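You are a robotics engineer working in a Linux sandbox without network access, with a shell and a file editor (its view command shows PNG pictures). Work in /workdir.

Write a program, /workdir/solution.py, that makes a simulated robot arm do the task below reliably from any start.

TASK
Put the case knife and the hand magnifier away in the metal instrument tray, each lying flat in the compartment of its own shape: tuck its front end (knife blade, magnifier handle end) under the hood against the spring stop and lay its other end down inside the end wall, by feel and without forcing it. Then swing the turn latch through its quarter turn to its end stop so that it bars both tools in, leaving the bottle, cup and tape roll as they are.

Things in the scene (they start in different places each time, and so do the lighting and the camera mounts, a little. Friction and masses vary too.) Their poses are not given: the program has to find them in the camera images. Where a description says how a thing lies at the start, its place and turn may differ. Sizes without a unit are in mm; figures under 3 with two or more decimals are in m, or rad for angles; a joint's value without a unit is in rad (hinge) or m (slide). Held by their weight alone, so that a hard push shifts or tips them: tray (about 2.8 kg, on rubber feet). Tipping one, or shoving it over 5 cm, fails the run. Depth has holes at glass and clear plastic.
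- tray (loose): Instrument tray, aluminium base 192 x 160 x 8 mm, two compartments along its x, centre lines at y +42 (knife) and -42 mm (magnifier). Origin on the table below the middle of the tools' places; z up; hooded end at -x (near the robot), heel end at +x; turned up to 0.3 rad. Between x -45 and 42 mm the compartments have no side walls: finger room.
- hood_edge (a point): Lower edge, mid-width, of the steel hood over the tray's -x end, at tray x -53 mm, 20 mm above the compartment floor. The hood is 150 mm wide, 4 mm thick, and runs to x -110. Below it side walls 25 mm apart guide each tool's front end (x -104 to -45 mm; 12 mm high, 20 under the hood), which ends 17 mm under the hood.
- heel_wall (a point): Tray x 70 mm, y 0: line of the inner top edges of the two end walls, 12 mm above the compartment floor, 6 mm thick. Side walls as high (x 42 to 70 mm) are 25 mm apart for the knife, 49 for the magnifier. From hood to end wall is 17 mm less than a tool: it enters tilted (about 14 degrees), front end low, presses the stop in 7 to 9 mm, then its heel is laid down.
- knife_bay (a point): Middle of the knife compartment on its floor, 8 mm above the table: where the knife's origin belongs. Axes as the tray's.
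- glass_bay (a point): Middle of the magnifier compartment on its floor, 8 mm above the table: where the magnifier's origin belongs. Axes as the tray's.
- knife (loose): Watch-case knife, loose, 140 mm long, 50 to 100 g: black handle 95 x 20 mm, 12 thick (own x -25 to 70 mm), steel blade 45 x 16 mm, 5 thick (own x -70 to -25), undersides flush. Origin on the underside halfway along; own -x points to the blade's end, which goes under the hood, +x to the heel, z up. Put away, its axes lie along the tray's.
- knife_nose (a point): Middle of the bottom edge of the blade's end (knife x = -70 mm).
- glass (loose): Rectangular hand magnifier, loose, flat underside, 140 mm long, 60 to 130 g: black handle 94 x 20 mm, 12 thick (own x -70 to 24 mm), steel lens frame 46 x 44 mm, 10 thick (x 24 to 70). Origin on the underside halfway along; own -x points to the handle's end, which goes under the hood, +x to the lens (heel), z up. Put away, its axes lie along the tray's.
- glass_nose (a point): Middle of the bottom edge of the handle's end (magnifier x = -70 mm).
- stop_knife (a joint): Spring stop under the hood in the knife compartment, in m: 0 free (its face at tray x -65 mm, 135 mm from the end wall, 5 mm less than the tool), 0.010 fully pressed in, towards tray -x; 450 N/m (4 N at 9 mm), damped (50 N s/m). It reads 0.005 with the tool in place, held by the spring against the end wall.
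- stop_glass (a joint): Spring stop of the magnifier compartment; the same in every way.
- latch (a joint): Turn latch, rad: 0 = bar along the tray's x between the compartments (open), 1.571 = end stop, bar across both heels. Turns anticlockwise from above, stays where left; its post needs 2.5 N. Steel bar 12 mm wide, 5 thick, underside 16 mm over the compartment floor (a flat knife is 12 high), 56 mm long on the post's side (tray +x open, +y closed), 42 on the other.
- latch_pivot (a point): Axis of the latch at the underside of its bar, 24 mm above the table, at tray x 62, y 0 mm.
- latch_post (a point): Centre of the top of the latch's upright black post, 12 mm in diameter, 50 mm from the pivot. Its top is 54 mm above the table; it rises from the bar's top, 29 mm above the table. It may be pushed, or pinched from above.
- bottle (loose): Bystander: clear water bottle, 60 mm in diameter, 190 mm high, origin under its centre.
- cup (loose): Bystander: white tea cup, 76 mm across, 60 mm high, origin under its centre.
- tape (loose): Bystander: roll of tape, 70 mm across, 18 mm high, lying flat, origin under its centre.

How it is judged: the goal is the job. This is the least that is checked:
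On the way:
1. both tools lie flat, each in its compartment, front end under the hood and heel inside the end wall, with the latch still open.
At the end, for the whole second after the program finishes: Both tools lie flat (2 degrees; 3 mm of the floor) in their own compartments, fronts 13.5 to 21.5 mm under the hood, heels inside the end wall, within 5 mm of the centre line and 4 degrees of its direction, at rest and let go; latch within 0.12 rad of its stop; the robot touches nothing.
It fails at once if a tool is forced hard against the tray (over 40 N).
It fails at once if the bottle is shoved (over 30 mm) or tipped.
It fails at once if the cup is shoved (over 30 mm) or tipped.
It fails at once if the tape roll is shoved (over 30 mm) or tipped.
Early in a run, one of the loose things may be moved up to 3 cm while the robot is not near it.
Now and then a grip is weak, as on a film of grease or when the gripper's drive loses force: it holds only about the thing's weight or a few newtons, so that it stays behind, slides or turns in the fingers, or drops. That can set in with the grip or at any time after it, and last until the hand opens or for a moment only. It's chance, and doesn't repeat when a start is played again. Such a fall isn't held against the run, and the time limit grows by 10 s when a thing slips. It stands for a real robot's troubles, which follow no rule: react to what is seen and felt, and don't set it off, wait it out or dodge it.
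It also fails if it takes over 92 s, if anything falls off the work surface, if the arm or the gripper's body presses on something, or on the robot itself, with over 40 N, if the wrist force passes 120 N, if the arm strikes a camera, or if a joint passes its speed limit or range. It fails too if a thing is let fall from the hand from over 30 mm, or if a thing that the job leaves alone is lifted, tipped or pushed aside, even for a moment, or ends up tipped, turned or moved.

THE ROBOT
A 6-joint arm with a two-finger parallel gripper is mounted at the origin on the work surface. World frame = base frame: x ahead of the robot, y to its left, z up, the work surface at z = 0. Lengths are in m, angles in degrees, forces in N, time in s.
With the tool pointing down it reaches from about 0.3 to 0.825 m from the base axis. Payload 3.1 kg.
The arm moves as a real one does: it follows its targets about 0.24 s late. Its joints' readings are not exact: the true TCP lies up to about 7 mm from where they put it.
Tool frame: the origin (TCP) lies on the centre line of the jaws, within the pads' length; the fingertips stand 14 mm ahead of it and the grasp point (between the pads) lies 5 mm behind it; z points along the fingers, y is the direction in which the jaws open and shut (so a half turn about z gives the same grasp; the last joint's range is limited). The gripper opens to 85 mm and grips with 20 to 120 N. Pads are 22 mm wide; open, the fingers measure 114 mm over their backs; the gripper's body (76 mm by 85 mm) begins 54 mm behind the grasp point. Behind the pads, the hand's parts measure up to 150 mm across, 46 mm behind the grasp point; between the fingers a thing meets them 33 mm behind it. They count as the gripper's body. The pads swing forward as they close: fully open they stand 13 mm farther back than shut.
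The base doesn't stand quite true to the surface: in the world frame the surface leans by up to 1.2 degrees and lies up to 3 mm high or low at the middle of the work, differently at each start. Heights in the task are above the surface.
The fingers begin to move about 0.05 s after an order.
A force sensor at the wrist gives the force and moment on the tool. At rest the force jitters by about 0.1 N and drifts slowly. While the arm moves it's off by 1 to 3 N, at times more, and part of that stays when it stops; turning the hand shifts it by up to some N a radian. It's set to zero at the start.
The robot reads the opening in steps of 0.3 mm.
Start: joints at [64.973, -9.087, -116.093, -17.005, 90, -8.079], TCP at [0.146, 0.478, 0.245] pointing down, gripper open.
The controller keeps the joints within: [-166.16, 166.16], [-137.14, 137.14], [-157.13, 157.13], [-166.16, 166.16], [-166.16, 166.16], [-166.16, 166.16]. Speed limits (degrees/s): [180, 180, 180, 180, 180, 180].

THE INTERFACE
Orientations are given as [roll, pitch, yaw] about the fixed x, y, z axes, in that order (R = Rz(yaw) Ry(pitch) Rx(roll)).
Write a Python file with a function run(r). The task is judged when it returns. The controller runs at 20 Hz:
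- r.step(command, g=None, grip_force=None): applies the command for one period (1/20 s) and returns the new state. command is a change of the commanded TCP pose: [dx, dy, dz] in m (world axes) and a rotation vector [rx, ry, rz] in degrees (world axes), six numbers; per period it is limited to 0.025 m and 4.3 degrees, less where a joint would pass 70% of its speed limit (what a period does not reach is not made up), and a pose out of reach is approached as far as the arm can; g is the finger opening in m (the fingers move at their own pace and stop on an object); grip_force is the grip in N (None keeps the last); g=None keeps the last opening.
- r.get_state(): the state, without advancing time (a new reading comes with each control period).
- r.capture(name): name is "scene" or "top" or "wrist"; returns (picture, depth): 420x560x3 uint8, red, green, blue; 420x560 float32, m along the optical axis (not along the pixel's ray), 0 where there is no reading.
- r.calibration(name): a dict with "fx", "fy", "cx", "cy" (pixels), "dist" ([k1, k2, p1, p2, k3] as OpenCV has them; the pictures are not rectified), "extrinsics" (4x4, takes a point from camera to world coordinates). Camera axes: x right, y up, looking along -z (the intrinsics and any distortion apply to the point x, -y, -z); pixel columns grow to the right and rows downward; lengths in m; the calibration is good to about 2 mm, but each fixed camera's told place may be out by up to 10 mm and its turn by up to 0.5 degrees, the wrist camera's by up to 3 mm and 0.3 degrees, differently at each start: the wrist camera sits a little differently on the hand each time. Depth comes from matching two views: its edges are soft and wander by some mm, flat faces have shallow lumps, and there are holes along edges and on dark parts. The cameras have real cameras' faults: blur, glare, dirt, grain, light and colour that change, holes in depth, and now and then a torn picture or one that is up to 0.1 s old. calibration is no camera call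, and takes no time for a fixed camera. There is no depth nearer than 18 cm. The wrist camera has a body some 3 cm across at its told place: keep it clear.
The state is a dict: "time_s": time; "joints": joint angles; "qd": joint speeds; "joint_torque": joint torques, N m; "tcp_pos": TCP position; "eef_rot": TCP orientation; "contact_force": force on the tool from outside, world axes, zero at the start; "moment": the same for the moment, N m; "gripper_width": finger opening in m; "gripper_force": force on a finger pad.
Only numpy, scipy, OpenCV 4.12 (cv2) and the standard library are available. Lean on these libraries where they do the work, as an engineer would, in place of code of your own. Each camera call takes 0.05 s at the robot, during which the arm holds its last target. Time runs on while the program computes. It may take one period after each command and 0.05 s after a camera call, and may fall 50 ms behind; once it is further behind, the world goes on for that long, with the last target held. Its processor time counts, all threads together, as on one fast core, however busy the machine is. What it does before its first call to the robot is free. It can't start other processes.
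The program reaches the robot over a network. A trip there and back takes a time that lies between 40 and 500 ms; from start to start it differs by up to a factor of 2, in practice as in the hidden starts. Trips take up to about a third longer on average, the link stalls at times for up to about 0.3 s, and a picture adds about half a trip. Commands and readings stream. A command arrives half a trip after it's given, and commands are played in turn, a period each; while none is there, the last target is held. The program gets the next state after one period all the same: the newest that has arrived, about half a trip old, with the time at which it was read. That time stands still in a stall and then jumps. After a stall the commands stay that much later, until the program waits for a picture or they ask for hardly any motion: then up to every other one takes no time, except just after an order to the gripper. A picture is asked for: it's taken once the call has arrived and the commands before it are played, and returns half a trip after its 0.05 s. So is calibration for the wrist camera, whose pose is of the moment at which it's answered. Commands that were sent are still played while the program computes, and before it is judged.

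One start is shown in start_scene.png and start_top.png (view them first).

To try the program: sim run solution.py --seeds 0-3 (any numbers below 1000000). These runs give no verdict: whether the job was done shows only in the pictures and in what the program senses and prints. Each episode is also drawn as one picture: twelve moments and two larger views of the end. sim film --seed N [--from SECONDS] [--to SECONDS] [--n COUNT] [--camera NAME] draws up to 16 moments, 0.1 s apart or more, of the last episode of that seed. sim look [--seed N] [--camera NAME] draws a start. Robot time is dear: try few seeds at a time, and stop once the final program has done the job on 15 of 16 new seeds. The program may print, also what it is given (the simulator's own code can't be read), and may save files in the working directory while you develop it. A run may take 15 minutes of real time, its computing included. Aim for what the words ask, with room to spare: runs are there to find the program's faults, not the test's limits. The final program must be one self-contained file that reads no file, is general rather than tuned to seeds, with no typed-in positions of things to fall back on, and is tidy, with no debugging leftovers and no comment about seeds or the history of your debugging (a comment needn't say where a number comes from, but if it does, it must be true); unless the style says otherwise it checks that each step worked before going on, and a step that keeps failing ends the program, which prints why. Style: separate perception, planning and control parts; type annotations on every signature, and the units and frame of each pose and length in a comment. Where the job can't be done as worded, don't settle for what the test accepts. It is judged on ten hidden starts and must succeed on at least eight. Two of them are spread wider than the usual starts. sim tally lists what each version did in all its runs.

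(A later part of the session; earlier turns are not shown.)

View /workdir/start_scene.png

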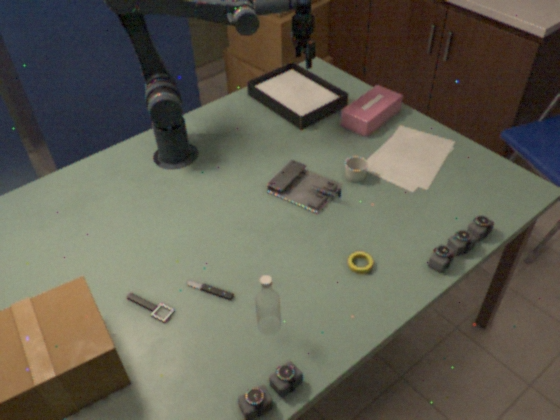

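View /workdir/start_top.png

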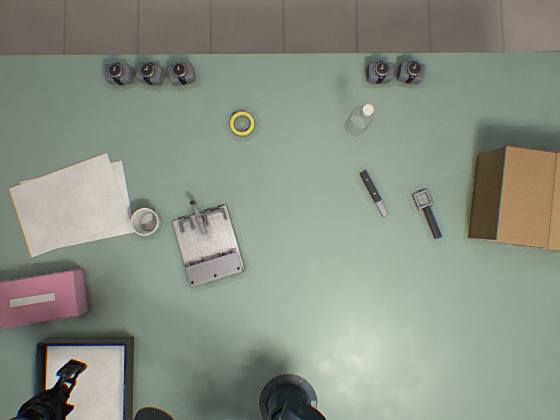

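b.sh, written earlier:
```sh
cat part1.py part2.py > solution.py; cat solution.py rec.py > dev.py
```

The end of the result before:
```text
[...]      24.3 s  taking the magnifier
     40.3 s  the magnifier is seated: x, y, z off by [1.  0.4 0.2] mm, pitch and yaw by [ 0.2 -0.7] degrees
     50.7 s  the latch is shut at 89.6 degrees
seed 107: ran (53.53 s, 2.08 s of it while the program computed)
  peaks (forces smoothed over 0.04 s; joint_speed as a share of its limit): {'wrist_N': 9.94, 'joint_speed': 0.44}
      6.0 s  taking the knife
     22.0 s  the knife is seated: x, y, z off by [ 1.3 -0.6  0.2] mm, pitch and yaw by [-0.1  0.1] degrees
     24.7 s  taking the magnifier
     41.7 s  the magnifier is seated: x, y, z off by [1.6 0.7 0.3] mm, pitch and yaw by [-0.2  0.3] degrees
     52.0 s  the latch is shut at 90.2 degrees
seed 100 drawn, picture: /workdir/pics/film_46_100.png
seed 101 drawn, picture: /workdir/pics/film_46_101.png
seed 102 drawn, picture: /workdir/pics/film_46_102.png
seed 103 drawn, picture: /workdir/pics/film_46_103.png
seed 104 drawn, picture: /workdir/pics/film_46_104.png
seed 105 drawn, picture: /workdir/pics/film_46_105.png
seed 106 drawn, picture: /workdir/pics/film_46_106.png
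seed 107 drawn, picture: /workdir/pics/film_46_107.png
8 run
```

```bash
cd /workdir; sim run solution.py --seeds 108-115 > f2.txt; grep -v -e printed -e drawn f2.txt; python3 - <<'E'
import cv2,numpy as np,re
fs=re.findall(r'picture: (\S+)',open('f1.txt').read()+open('f2.txt').read())
ims=[cv2.imread(f) for f in fs]
w=[cv2.resize(i[675:,:600],(520,390)) for i in ims]
cv2.imwrite('m.png',np.vstack([np.hstack(w[k:k+4]) for k in range(0,16,4)]))
w=[np.vstack([i[:225,:300],i[450:675,900:]]) for i in ims]
cv2.imwrite('m1.png',np.vstack([np.hstack(w[k:k+6]+[w[0]*0]*(6-len(w[k:k+6]))) for k in range(0,16,6)]))
E
```

View /workdir/m.png

View /workdir/m1.png

```text
seed 108: ran (53.4 s, 2.17 s of it while the program computed)
  peaks (forces smoothed over 0.04 s; joint_speed as a share of its limit): {'wrist_N': 7.66, 'joint_speed': 0.44}
      5.9 s  taking the knife
     21.8 s  the knife is seated: x, y, z off by [ 0.6 -0.3  0.1] mm, pitch and yaw by [-0.1 -0.4] degrees
     25.4 s  taking the magnifier
     41.5 s  the magnifier is seated: x, y, z off by [-0.1  0.1  0. ] mm, pitch and yaw by [0.4 0.3] degrees
     51.9 s  the latch is shut at 90.2 degrees
seed 109: ran (51.62 s, 2.52 s of it while the program computed)
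  peaks (forces smoothed over 0.04 s; joint_speed as a share of its limit): {'wrist_N': 6.86, 'joint_speed': 0.38}
      5.1 s  taking the knife
     20.3 s  the knife is seated: x, y, z off by [ 1.4 -0.9  0.3] mm, pitch and yaw by [-0.2 -0.2] degrees
     23.0 s  taking the magnifier
     39.7 s  the magnifier is seated: x, y, z off by [0.1 0.1 0.1] mm, pitch and yaw by [ 0.5 -0.4] degrees
     50.1 s  the latch is shut at 89.9 degrees
seed 110: ran (50.54 s, 2.45 s of it while the program computed)
  peaks (forces smoothed over 0.04 s; joint_speed as a share of its limit): {'wrist_N': 10.76, 'joint_speed': 0.46}
      5.3 s  taking the knife
     21.1 s  the knife is seated: x, y, z off by [2.  0.4 0.2] mm, pitch and yaw by [-0.4  0.1] degrees
     23.3 s  taking the magnifier
     38.8 s  the magnifier is seated: x, y, z off by [ 1.2 -0.2  0.3] mm, pitch and yaw by [ 0.  -0.3] degrees
     49.0 s  the latch is shut at 90.1 degrees
seed 111: ran (59.08 s, 2.32 s of it while the program computed)
  peaks (forces smoothed over 0.04 s; joint_speed as a share of its limit): {'wrist_N': 9.56, 'joint_speed': 0.59}
      6.2 s  taking the knife
     24.1 s  the knife is seated: x, y, z off by [1.2 0.4 0.2] mm, pitch and yaw by [ 0.1 -0.2] degrees
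     27.2 s  taking the magnifier
     31.0 s  magnifier: the tool left the fingers
     32.5 s  taking the magnifier
     47.6 s  the magnifier is seated: x, y, z off by [ 0.7 -0.9  0. ] mm, pitch and yaw by [0.2 0.6] degrees
     57.5 s  the latch is shut at 90.0 degrees
seed 112: ran (50.73 s, 1.77 s of it while the program computed)
  peaks (forces smoothed over 0.04 s; joint_speed as a share of its limit): {'wrist_N': 8.76, 'joint_speed': 0.4}
      4.4 s  taking the knife
     19.8 s  the knife is seated: x, y, z off by [ 1.2  0.2 -0.1] mm, pitch and yaw by [-0.3 -0.6] degrees
     22.4 s  taking the magnifier
     38.9 s  the magnifier is seated: x, y, z off by [0.2 0.7 0.3] mm, pitch and yaw by [-0.2  0.9] degrees
     49.2 s  the latch is shut at 90.2 degrees
seed 113: ran (53.26 s, 1.93 s of it while the program computed)
  peaks (forces smoothed over 0.04 s; joint_speed as a share of its limit): {'wrist_N': 10.1, 'joint_speed': 0.58}
      5.4 s  taking the knife
     23.4 s  the knife is seated: x, y, z off by [1.  0.1 0.3] mm, pitch and yaw by [ 0.  -0.2] degrees
     25.8 s  taking the magnifier
     41.5 s  the magnifier is seated: x, y, z off by [ 1.4 -0.8  0.3] mm, pitch and yaw by [0.1 0.6] degrees
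     51.8 s  the latch is shut at 89.8 degrees
seed 114: ran (57.12 s, 1.75 s of it while the program computed)
  peaks (forces smoothed over 0.04 s; joint_speed as a share of its limit): {'wrist_N': 8.5, 'joint_speed': 0.41}
      4.7 s  taking the knife
     21.1 s  the knife is seated: x, y, z off by [1.1 0.3 0.1] mm, pitch and yaw by [-0.3  0.2] degrees
     24.0 s  taking the magnifier
     27.9 s  magnifier: the tool left the fingers
     29.2 s  taking the magnifier
     45.5 s  the magnifier is seated: x, y, z off by [0.7 0.9 0.2] mm, pitch and yaw by [ 0.1 -0.2] degrees
     55.6 s  the latch is shut at 90.1 degrees
seed 115: ran (49.77 s, 1.77 s of it while the program computed)
  peaks (forces smoothed over 0.04 s; joint_speed as a share of its limit): {'wrist_N': 6.93, 'joint_speed': 0.42}
      5.5 s  taking the knife
     21.0 s  the knife is seated: x, y, z off by [0.4 0.4 0.2] mm, pitch and yaw by [-0.  -0.1] degrees
     23.5 s  taking the magnifier
     38.2 s  the magnifier is seated: x, y, z off by [ 0.9 -0.1  0.2] mm, pitch and yaw by [-0.  -0.1] degrees
     48.2 s  the latch is shut at 89.8 degrees
8 run
```

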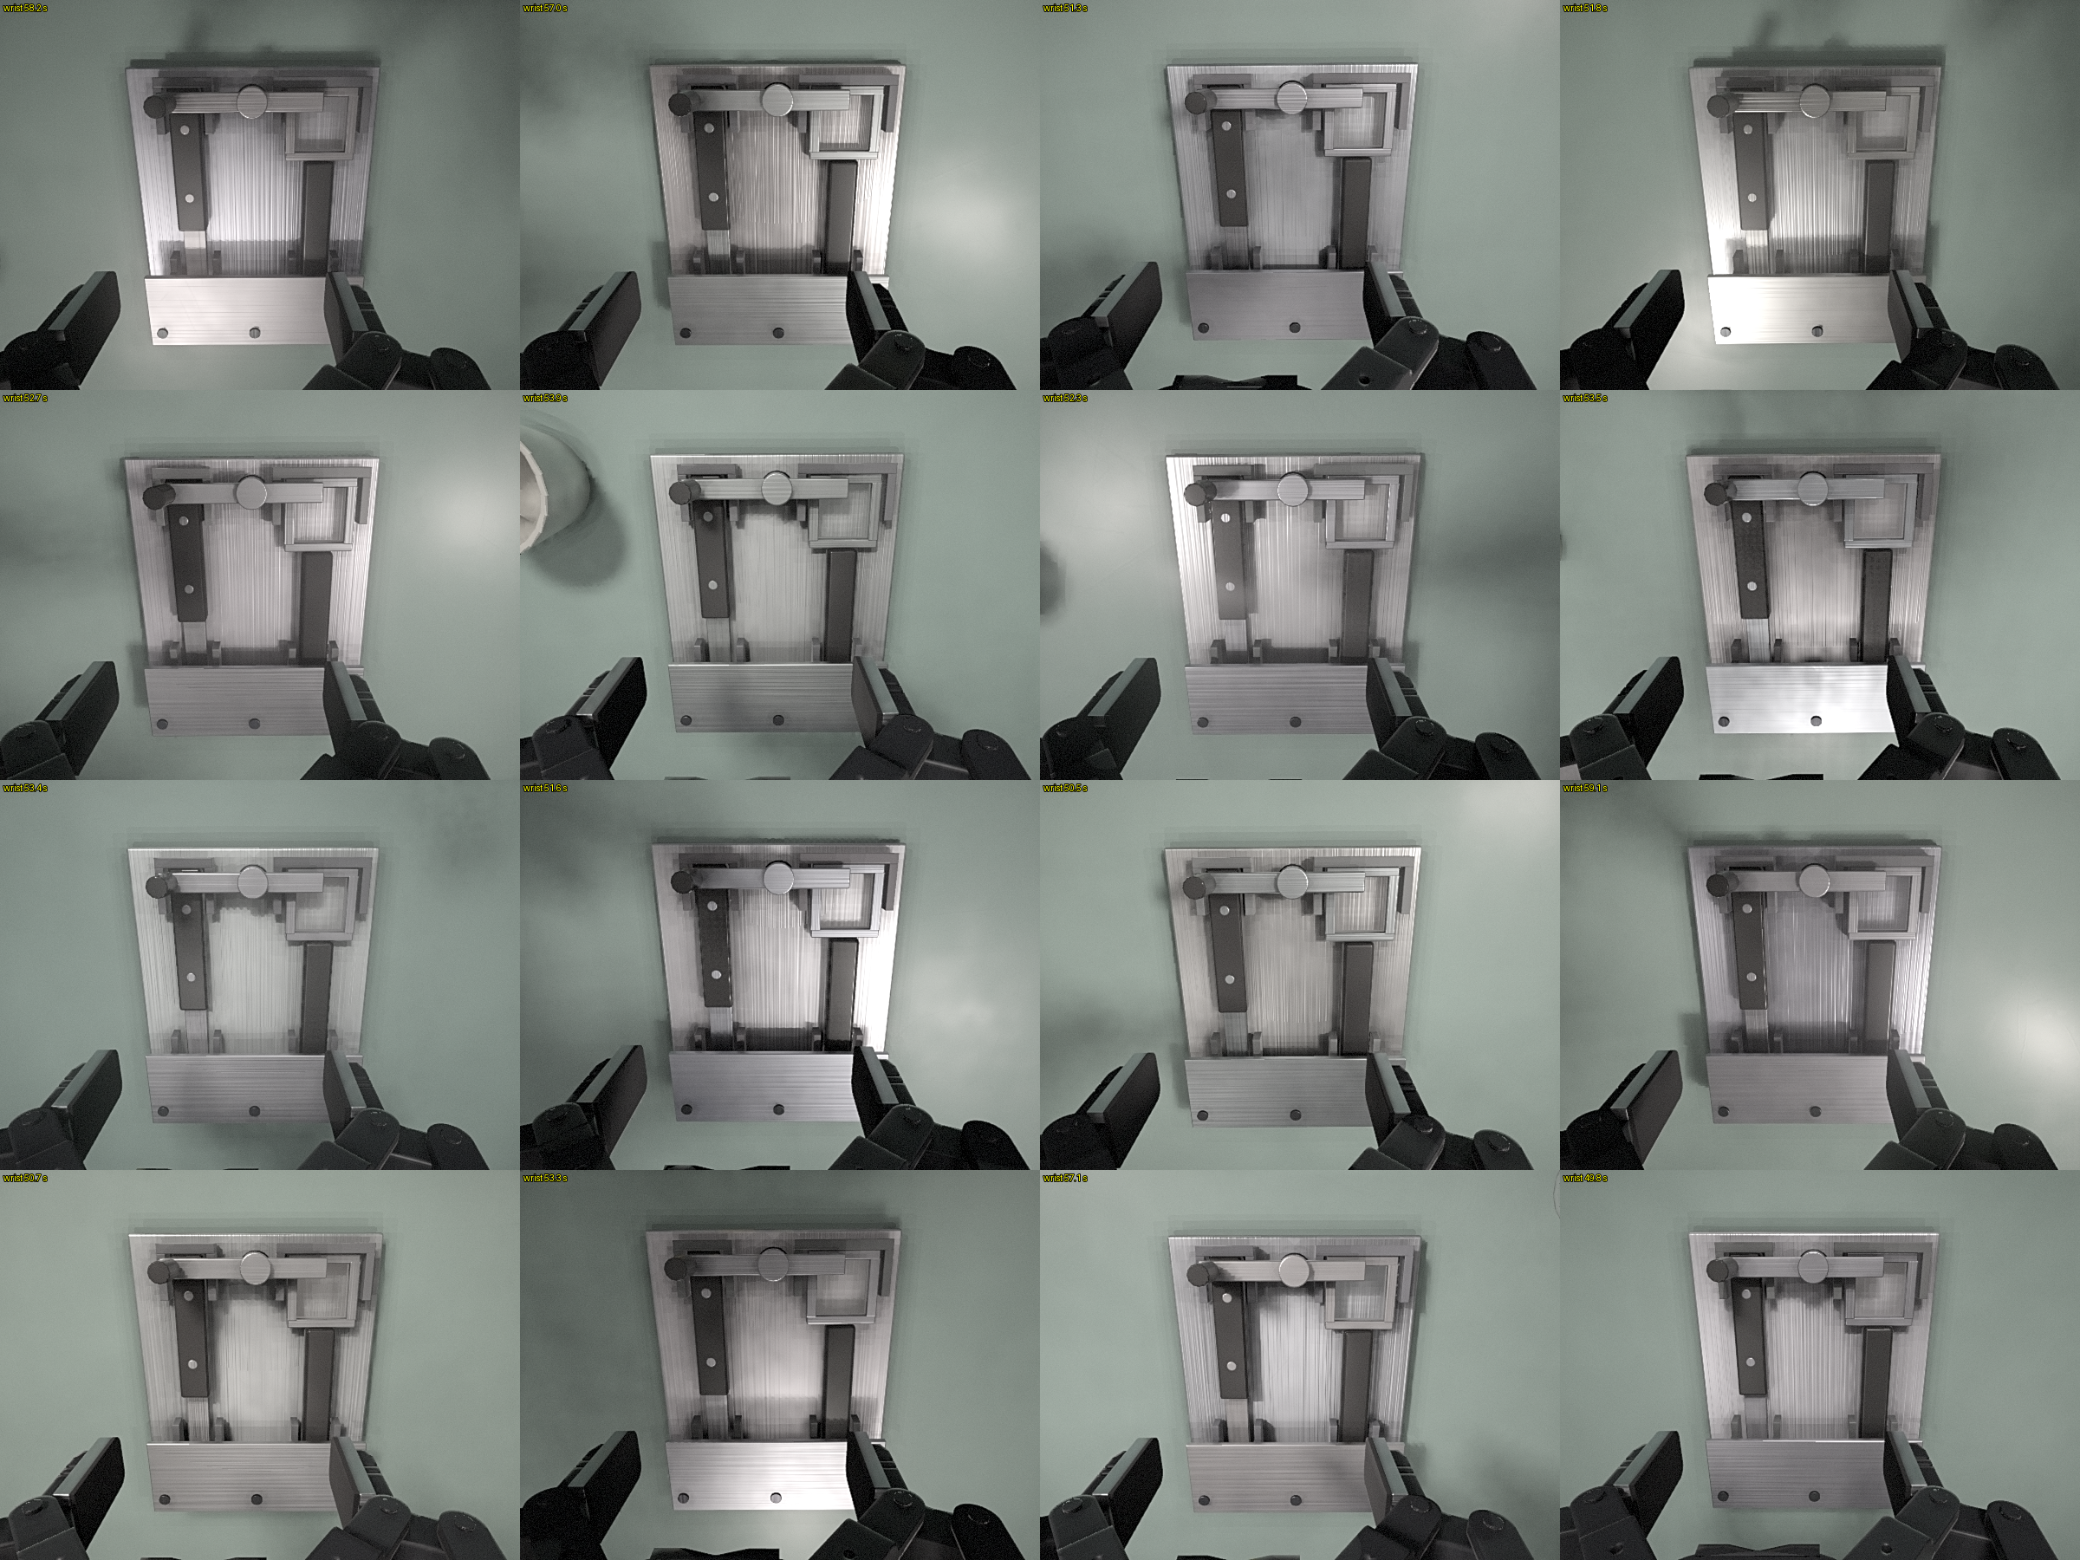

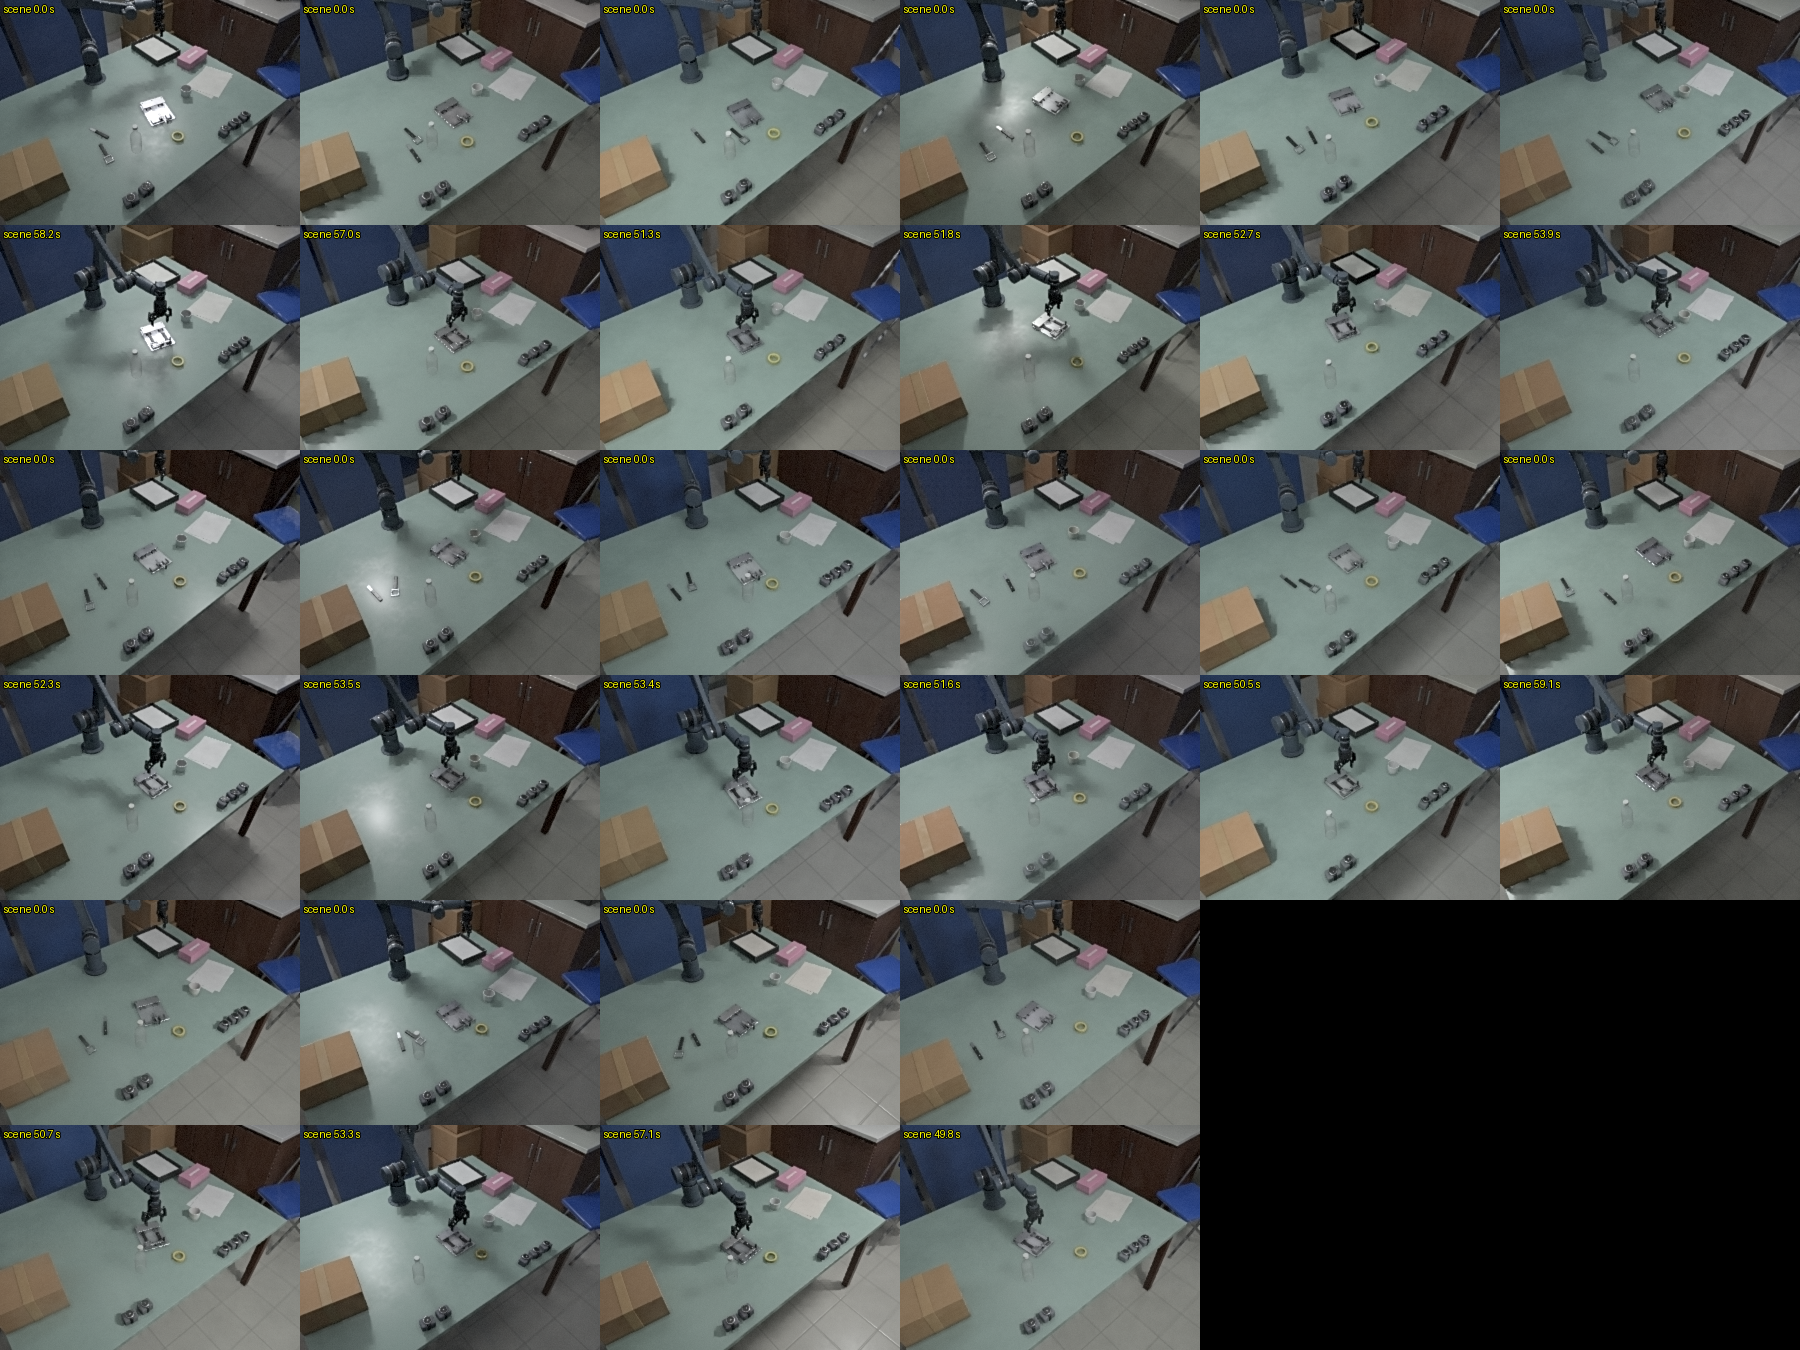

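```bash
cd /workdir; python3 - <<'E'
import ast,re
s=open('solution.py').read();t=ast.parse(s)
for n in ast.walk(t):
    if isinstance(n,ast.FunctionDef):
        if n.returns is None or any(a.annotation is None and a.arg!='self' for a in n.args.args): print('unannotated',n.name)
        if len(re.findall(r'\b%s\b'%n.name,s))<2: print('unused',n.name)
for n in t.body:
    if isinstance(n,(ast.Assign,ast.AnnAssign)):
        k=(n.targets[0] if isinstance(n,ast.Assign) else n.target).id
        if len(re.findall(r'\b%s\b'%k,s))<2: print('unused',k)
print(re.findall(r'seed|open\(|pickle|debug',s))
E
sim tally; mkdir -p dev; mv dev*.py probe*.py part?.py per.py rec.py inj.py v.py w*.py lg.py shots.py b.sh o*.txt f?.txt m*.png data dev/; ls
```

```text
unused run
[]
versions 1-4: 18 runs
version 5, dev.py: 2 runs, on seeds 2-3; peak wrist force 9 N, highest fall 0 mm, largest shift of a thing to be left alone 0 mm
version 6, dev.py: 4 runs, on seeds 4-7; peak wrist force 12 N, highest fall 3 mm, largest shift of a thing to be left alone 0 mm
version 7, dev.py: 6 runs, on seeds 8-13; peak wrist force 13 N, highest fall 0 mm, largest shift of a thing to be left alone 0 mm
version 8, dev_20.py: 1 runs, on seeds 20; peak wrist force 15 N, highest fall 45 mm, largest shift of a thing to be left alone 0 mm
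version 9, dev_21.py: 1 runs, on seeds 21; peak wrist force 14 N, highest fall 18 mm, largest shift of a thing to be left alone 0 mm
version 10, dev_20.py: 1 runs, on seeds 20; peak wrist force 4 N, highest fall 38 mm, largest shift of a thing to be left alone 0 mm
version 11, dev_22.py: 1 runs, on seeds 22; peak wrist force 10 N, highest fall 31 mm, largest shift of a thing to be left alone 0 mm
version 12, dev_23.py: 1 runs, on seeds 23; peak wrist force 2 N, highest fall 36 mm, largest shift of a thing to be left alone 0 mm
version 13, dev_20.py: 1 runs, on seeds 20; peak wrist force 4 N, highest fall 34 mm, largest shift of a thing to be left alone 0 mm
version 14, dev_23.py: 1 runs, on seeds 23; peak wrist force 12 N, highest fall 34 mm, largest shift of a thing to be left alone 0 mm
version 15, dev_24.py: 1 runs, on seeds 24; peak wrist force 13 N, highest fall 2 mm, largest shift of a thing to be left alone 0 mm
version 16, solution.py as it stands: 16 runs, on seeds 100-115; peak wrist force 12 N, highest fall 0 mm, largest shift of a thing to be left alone 0 mm
dev
pics
solution.py
start_scene.png
start_top.png
```

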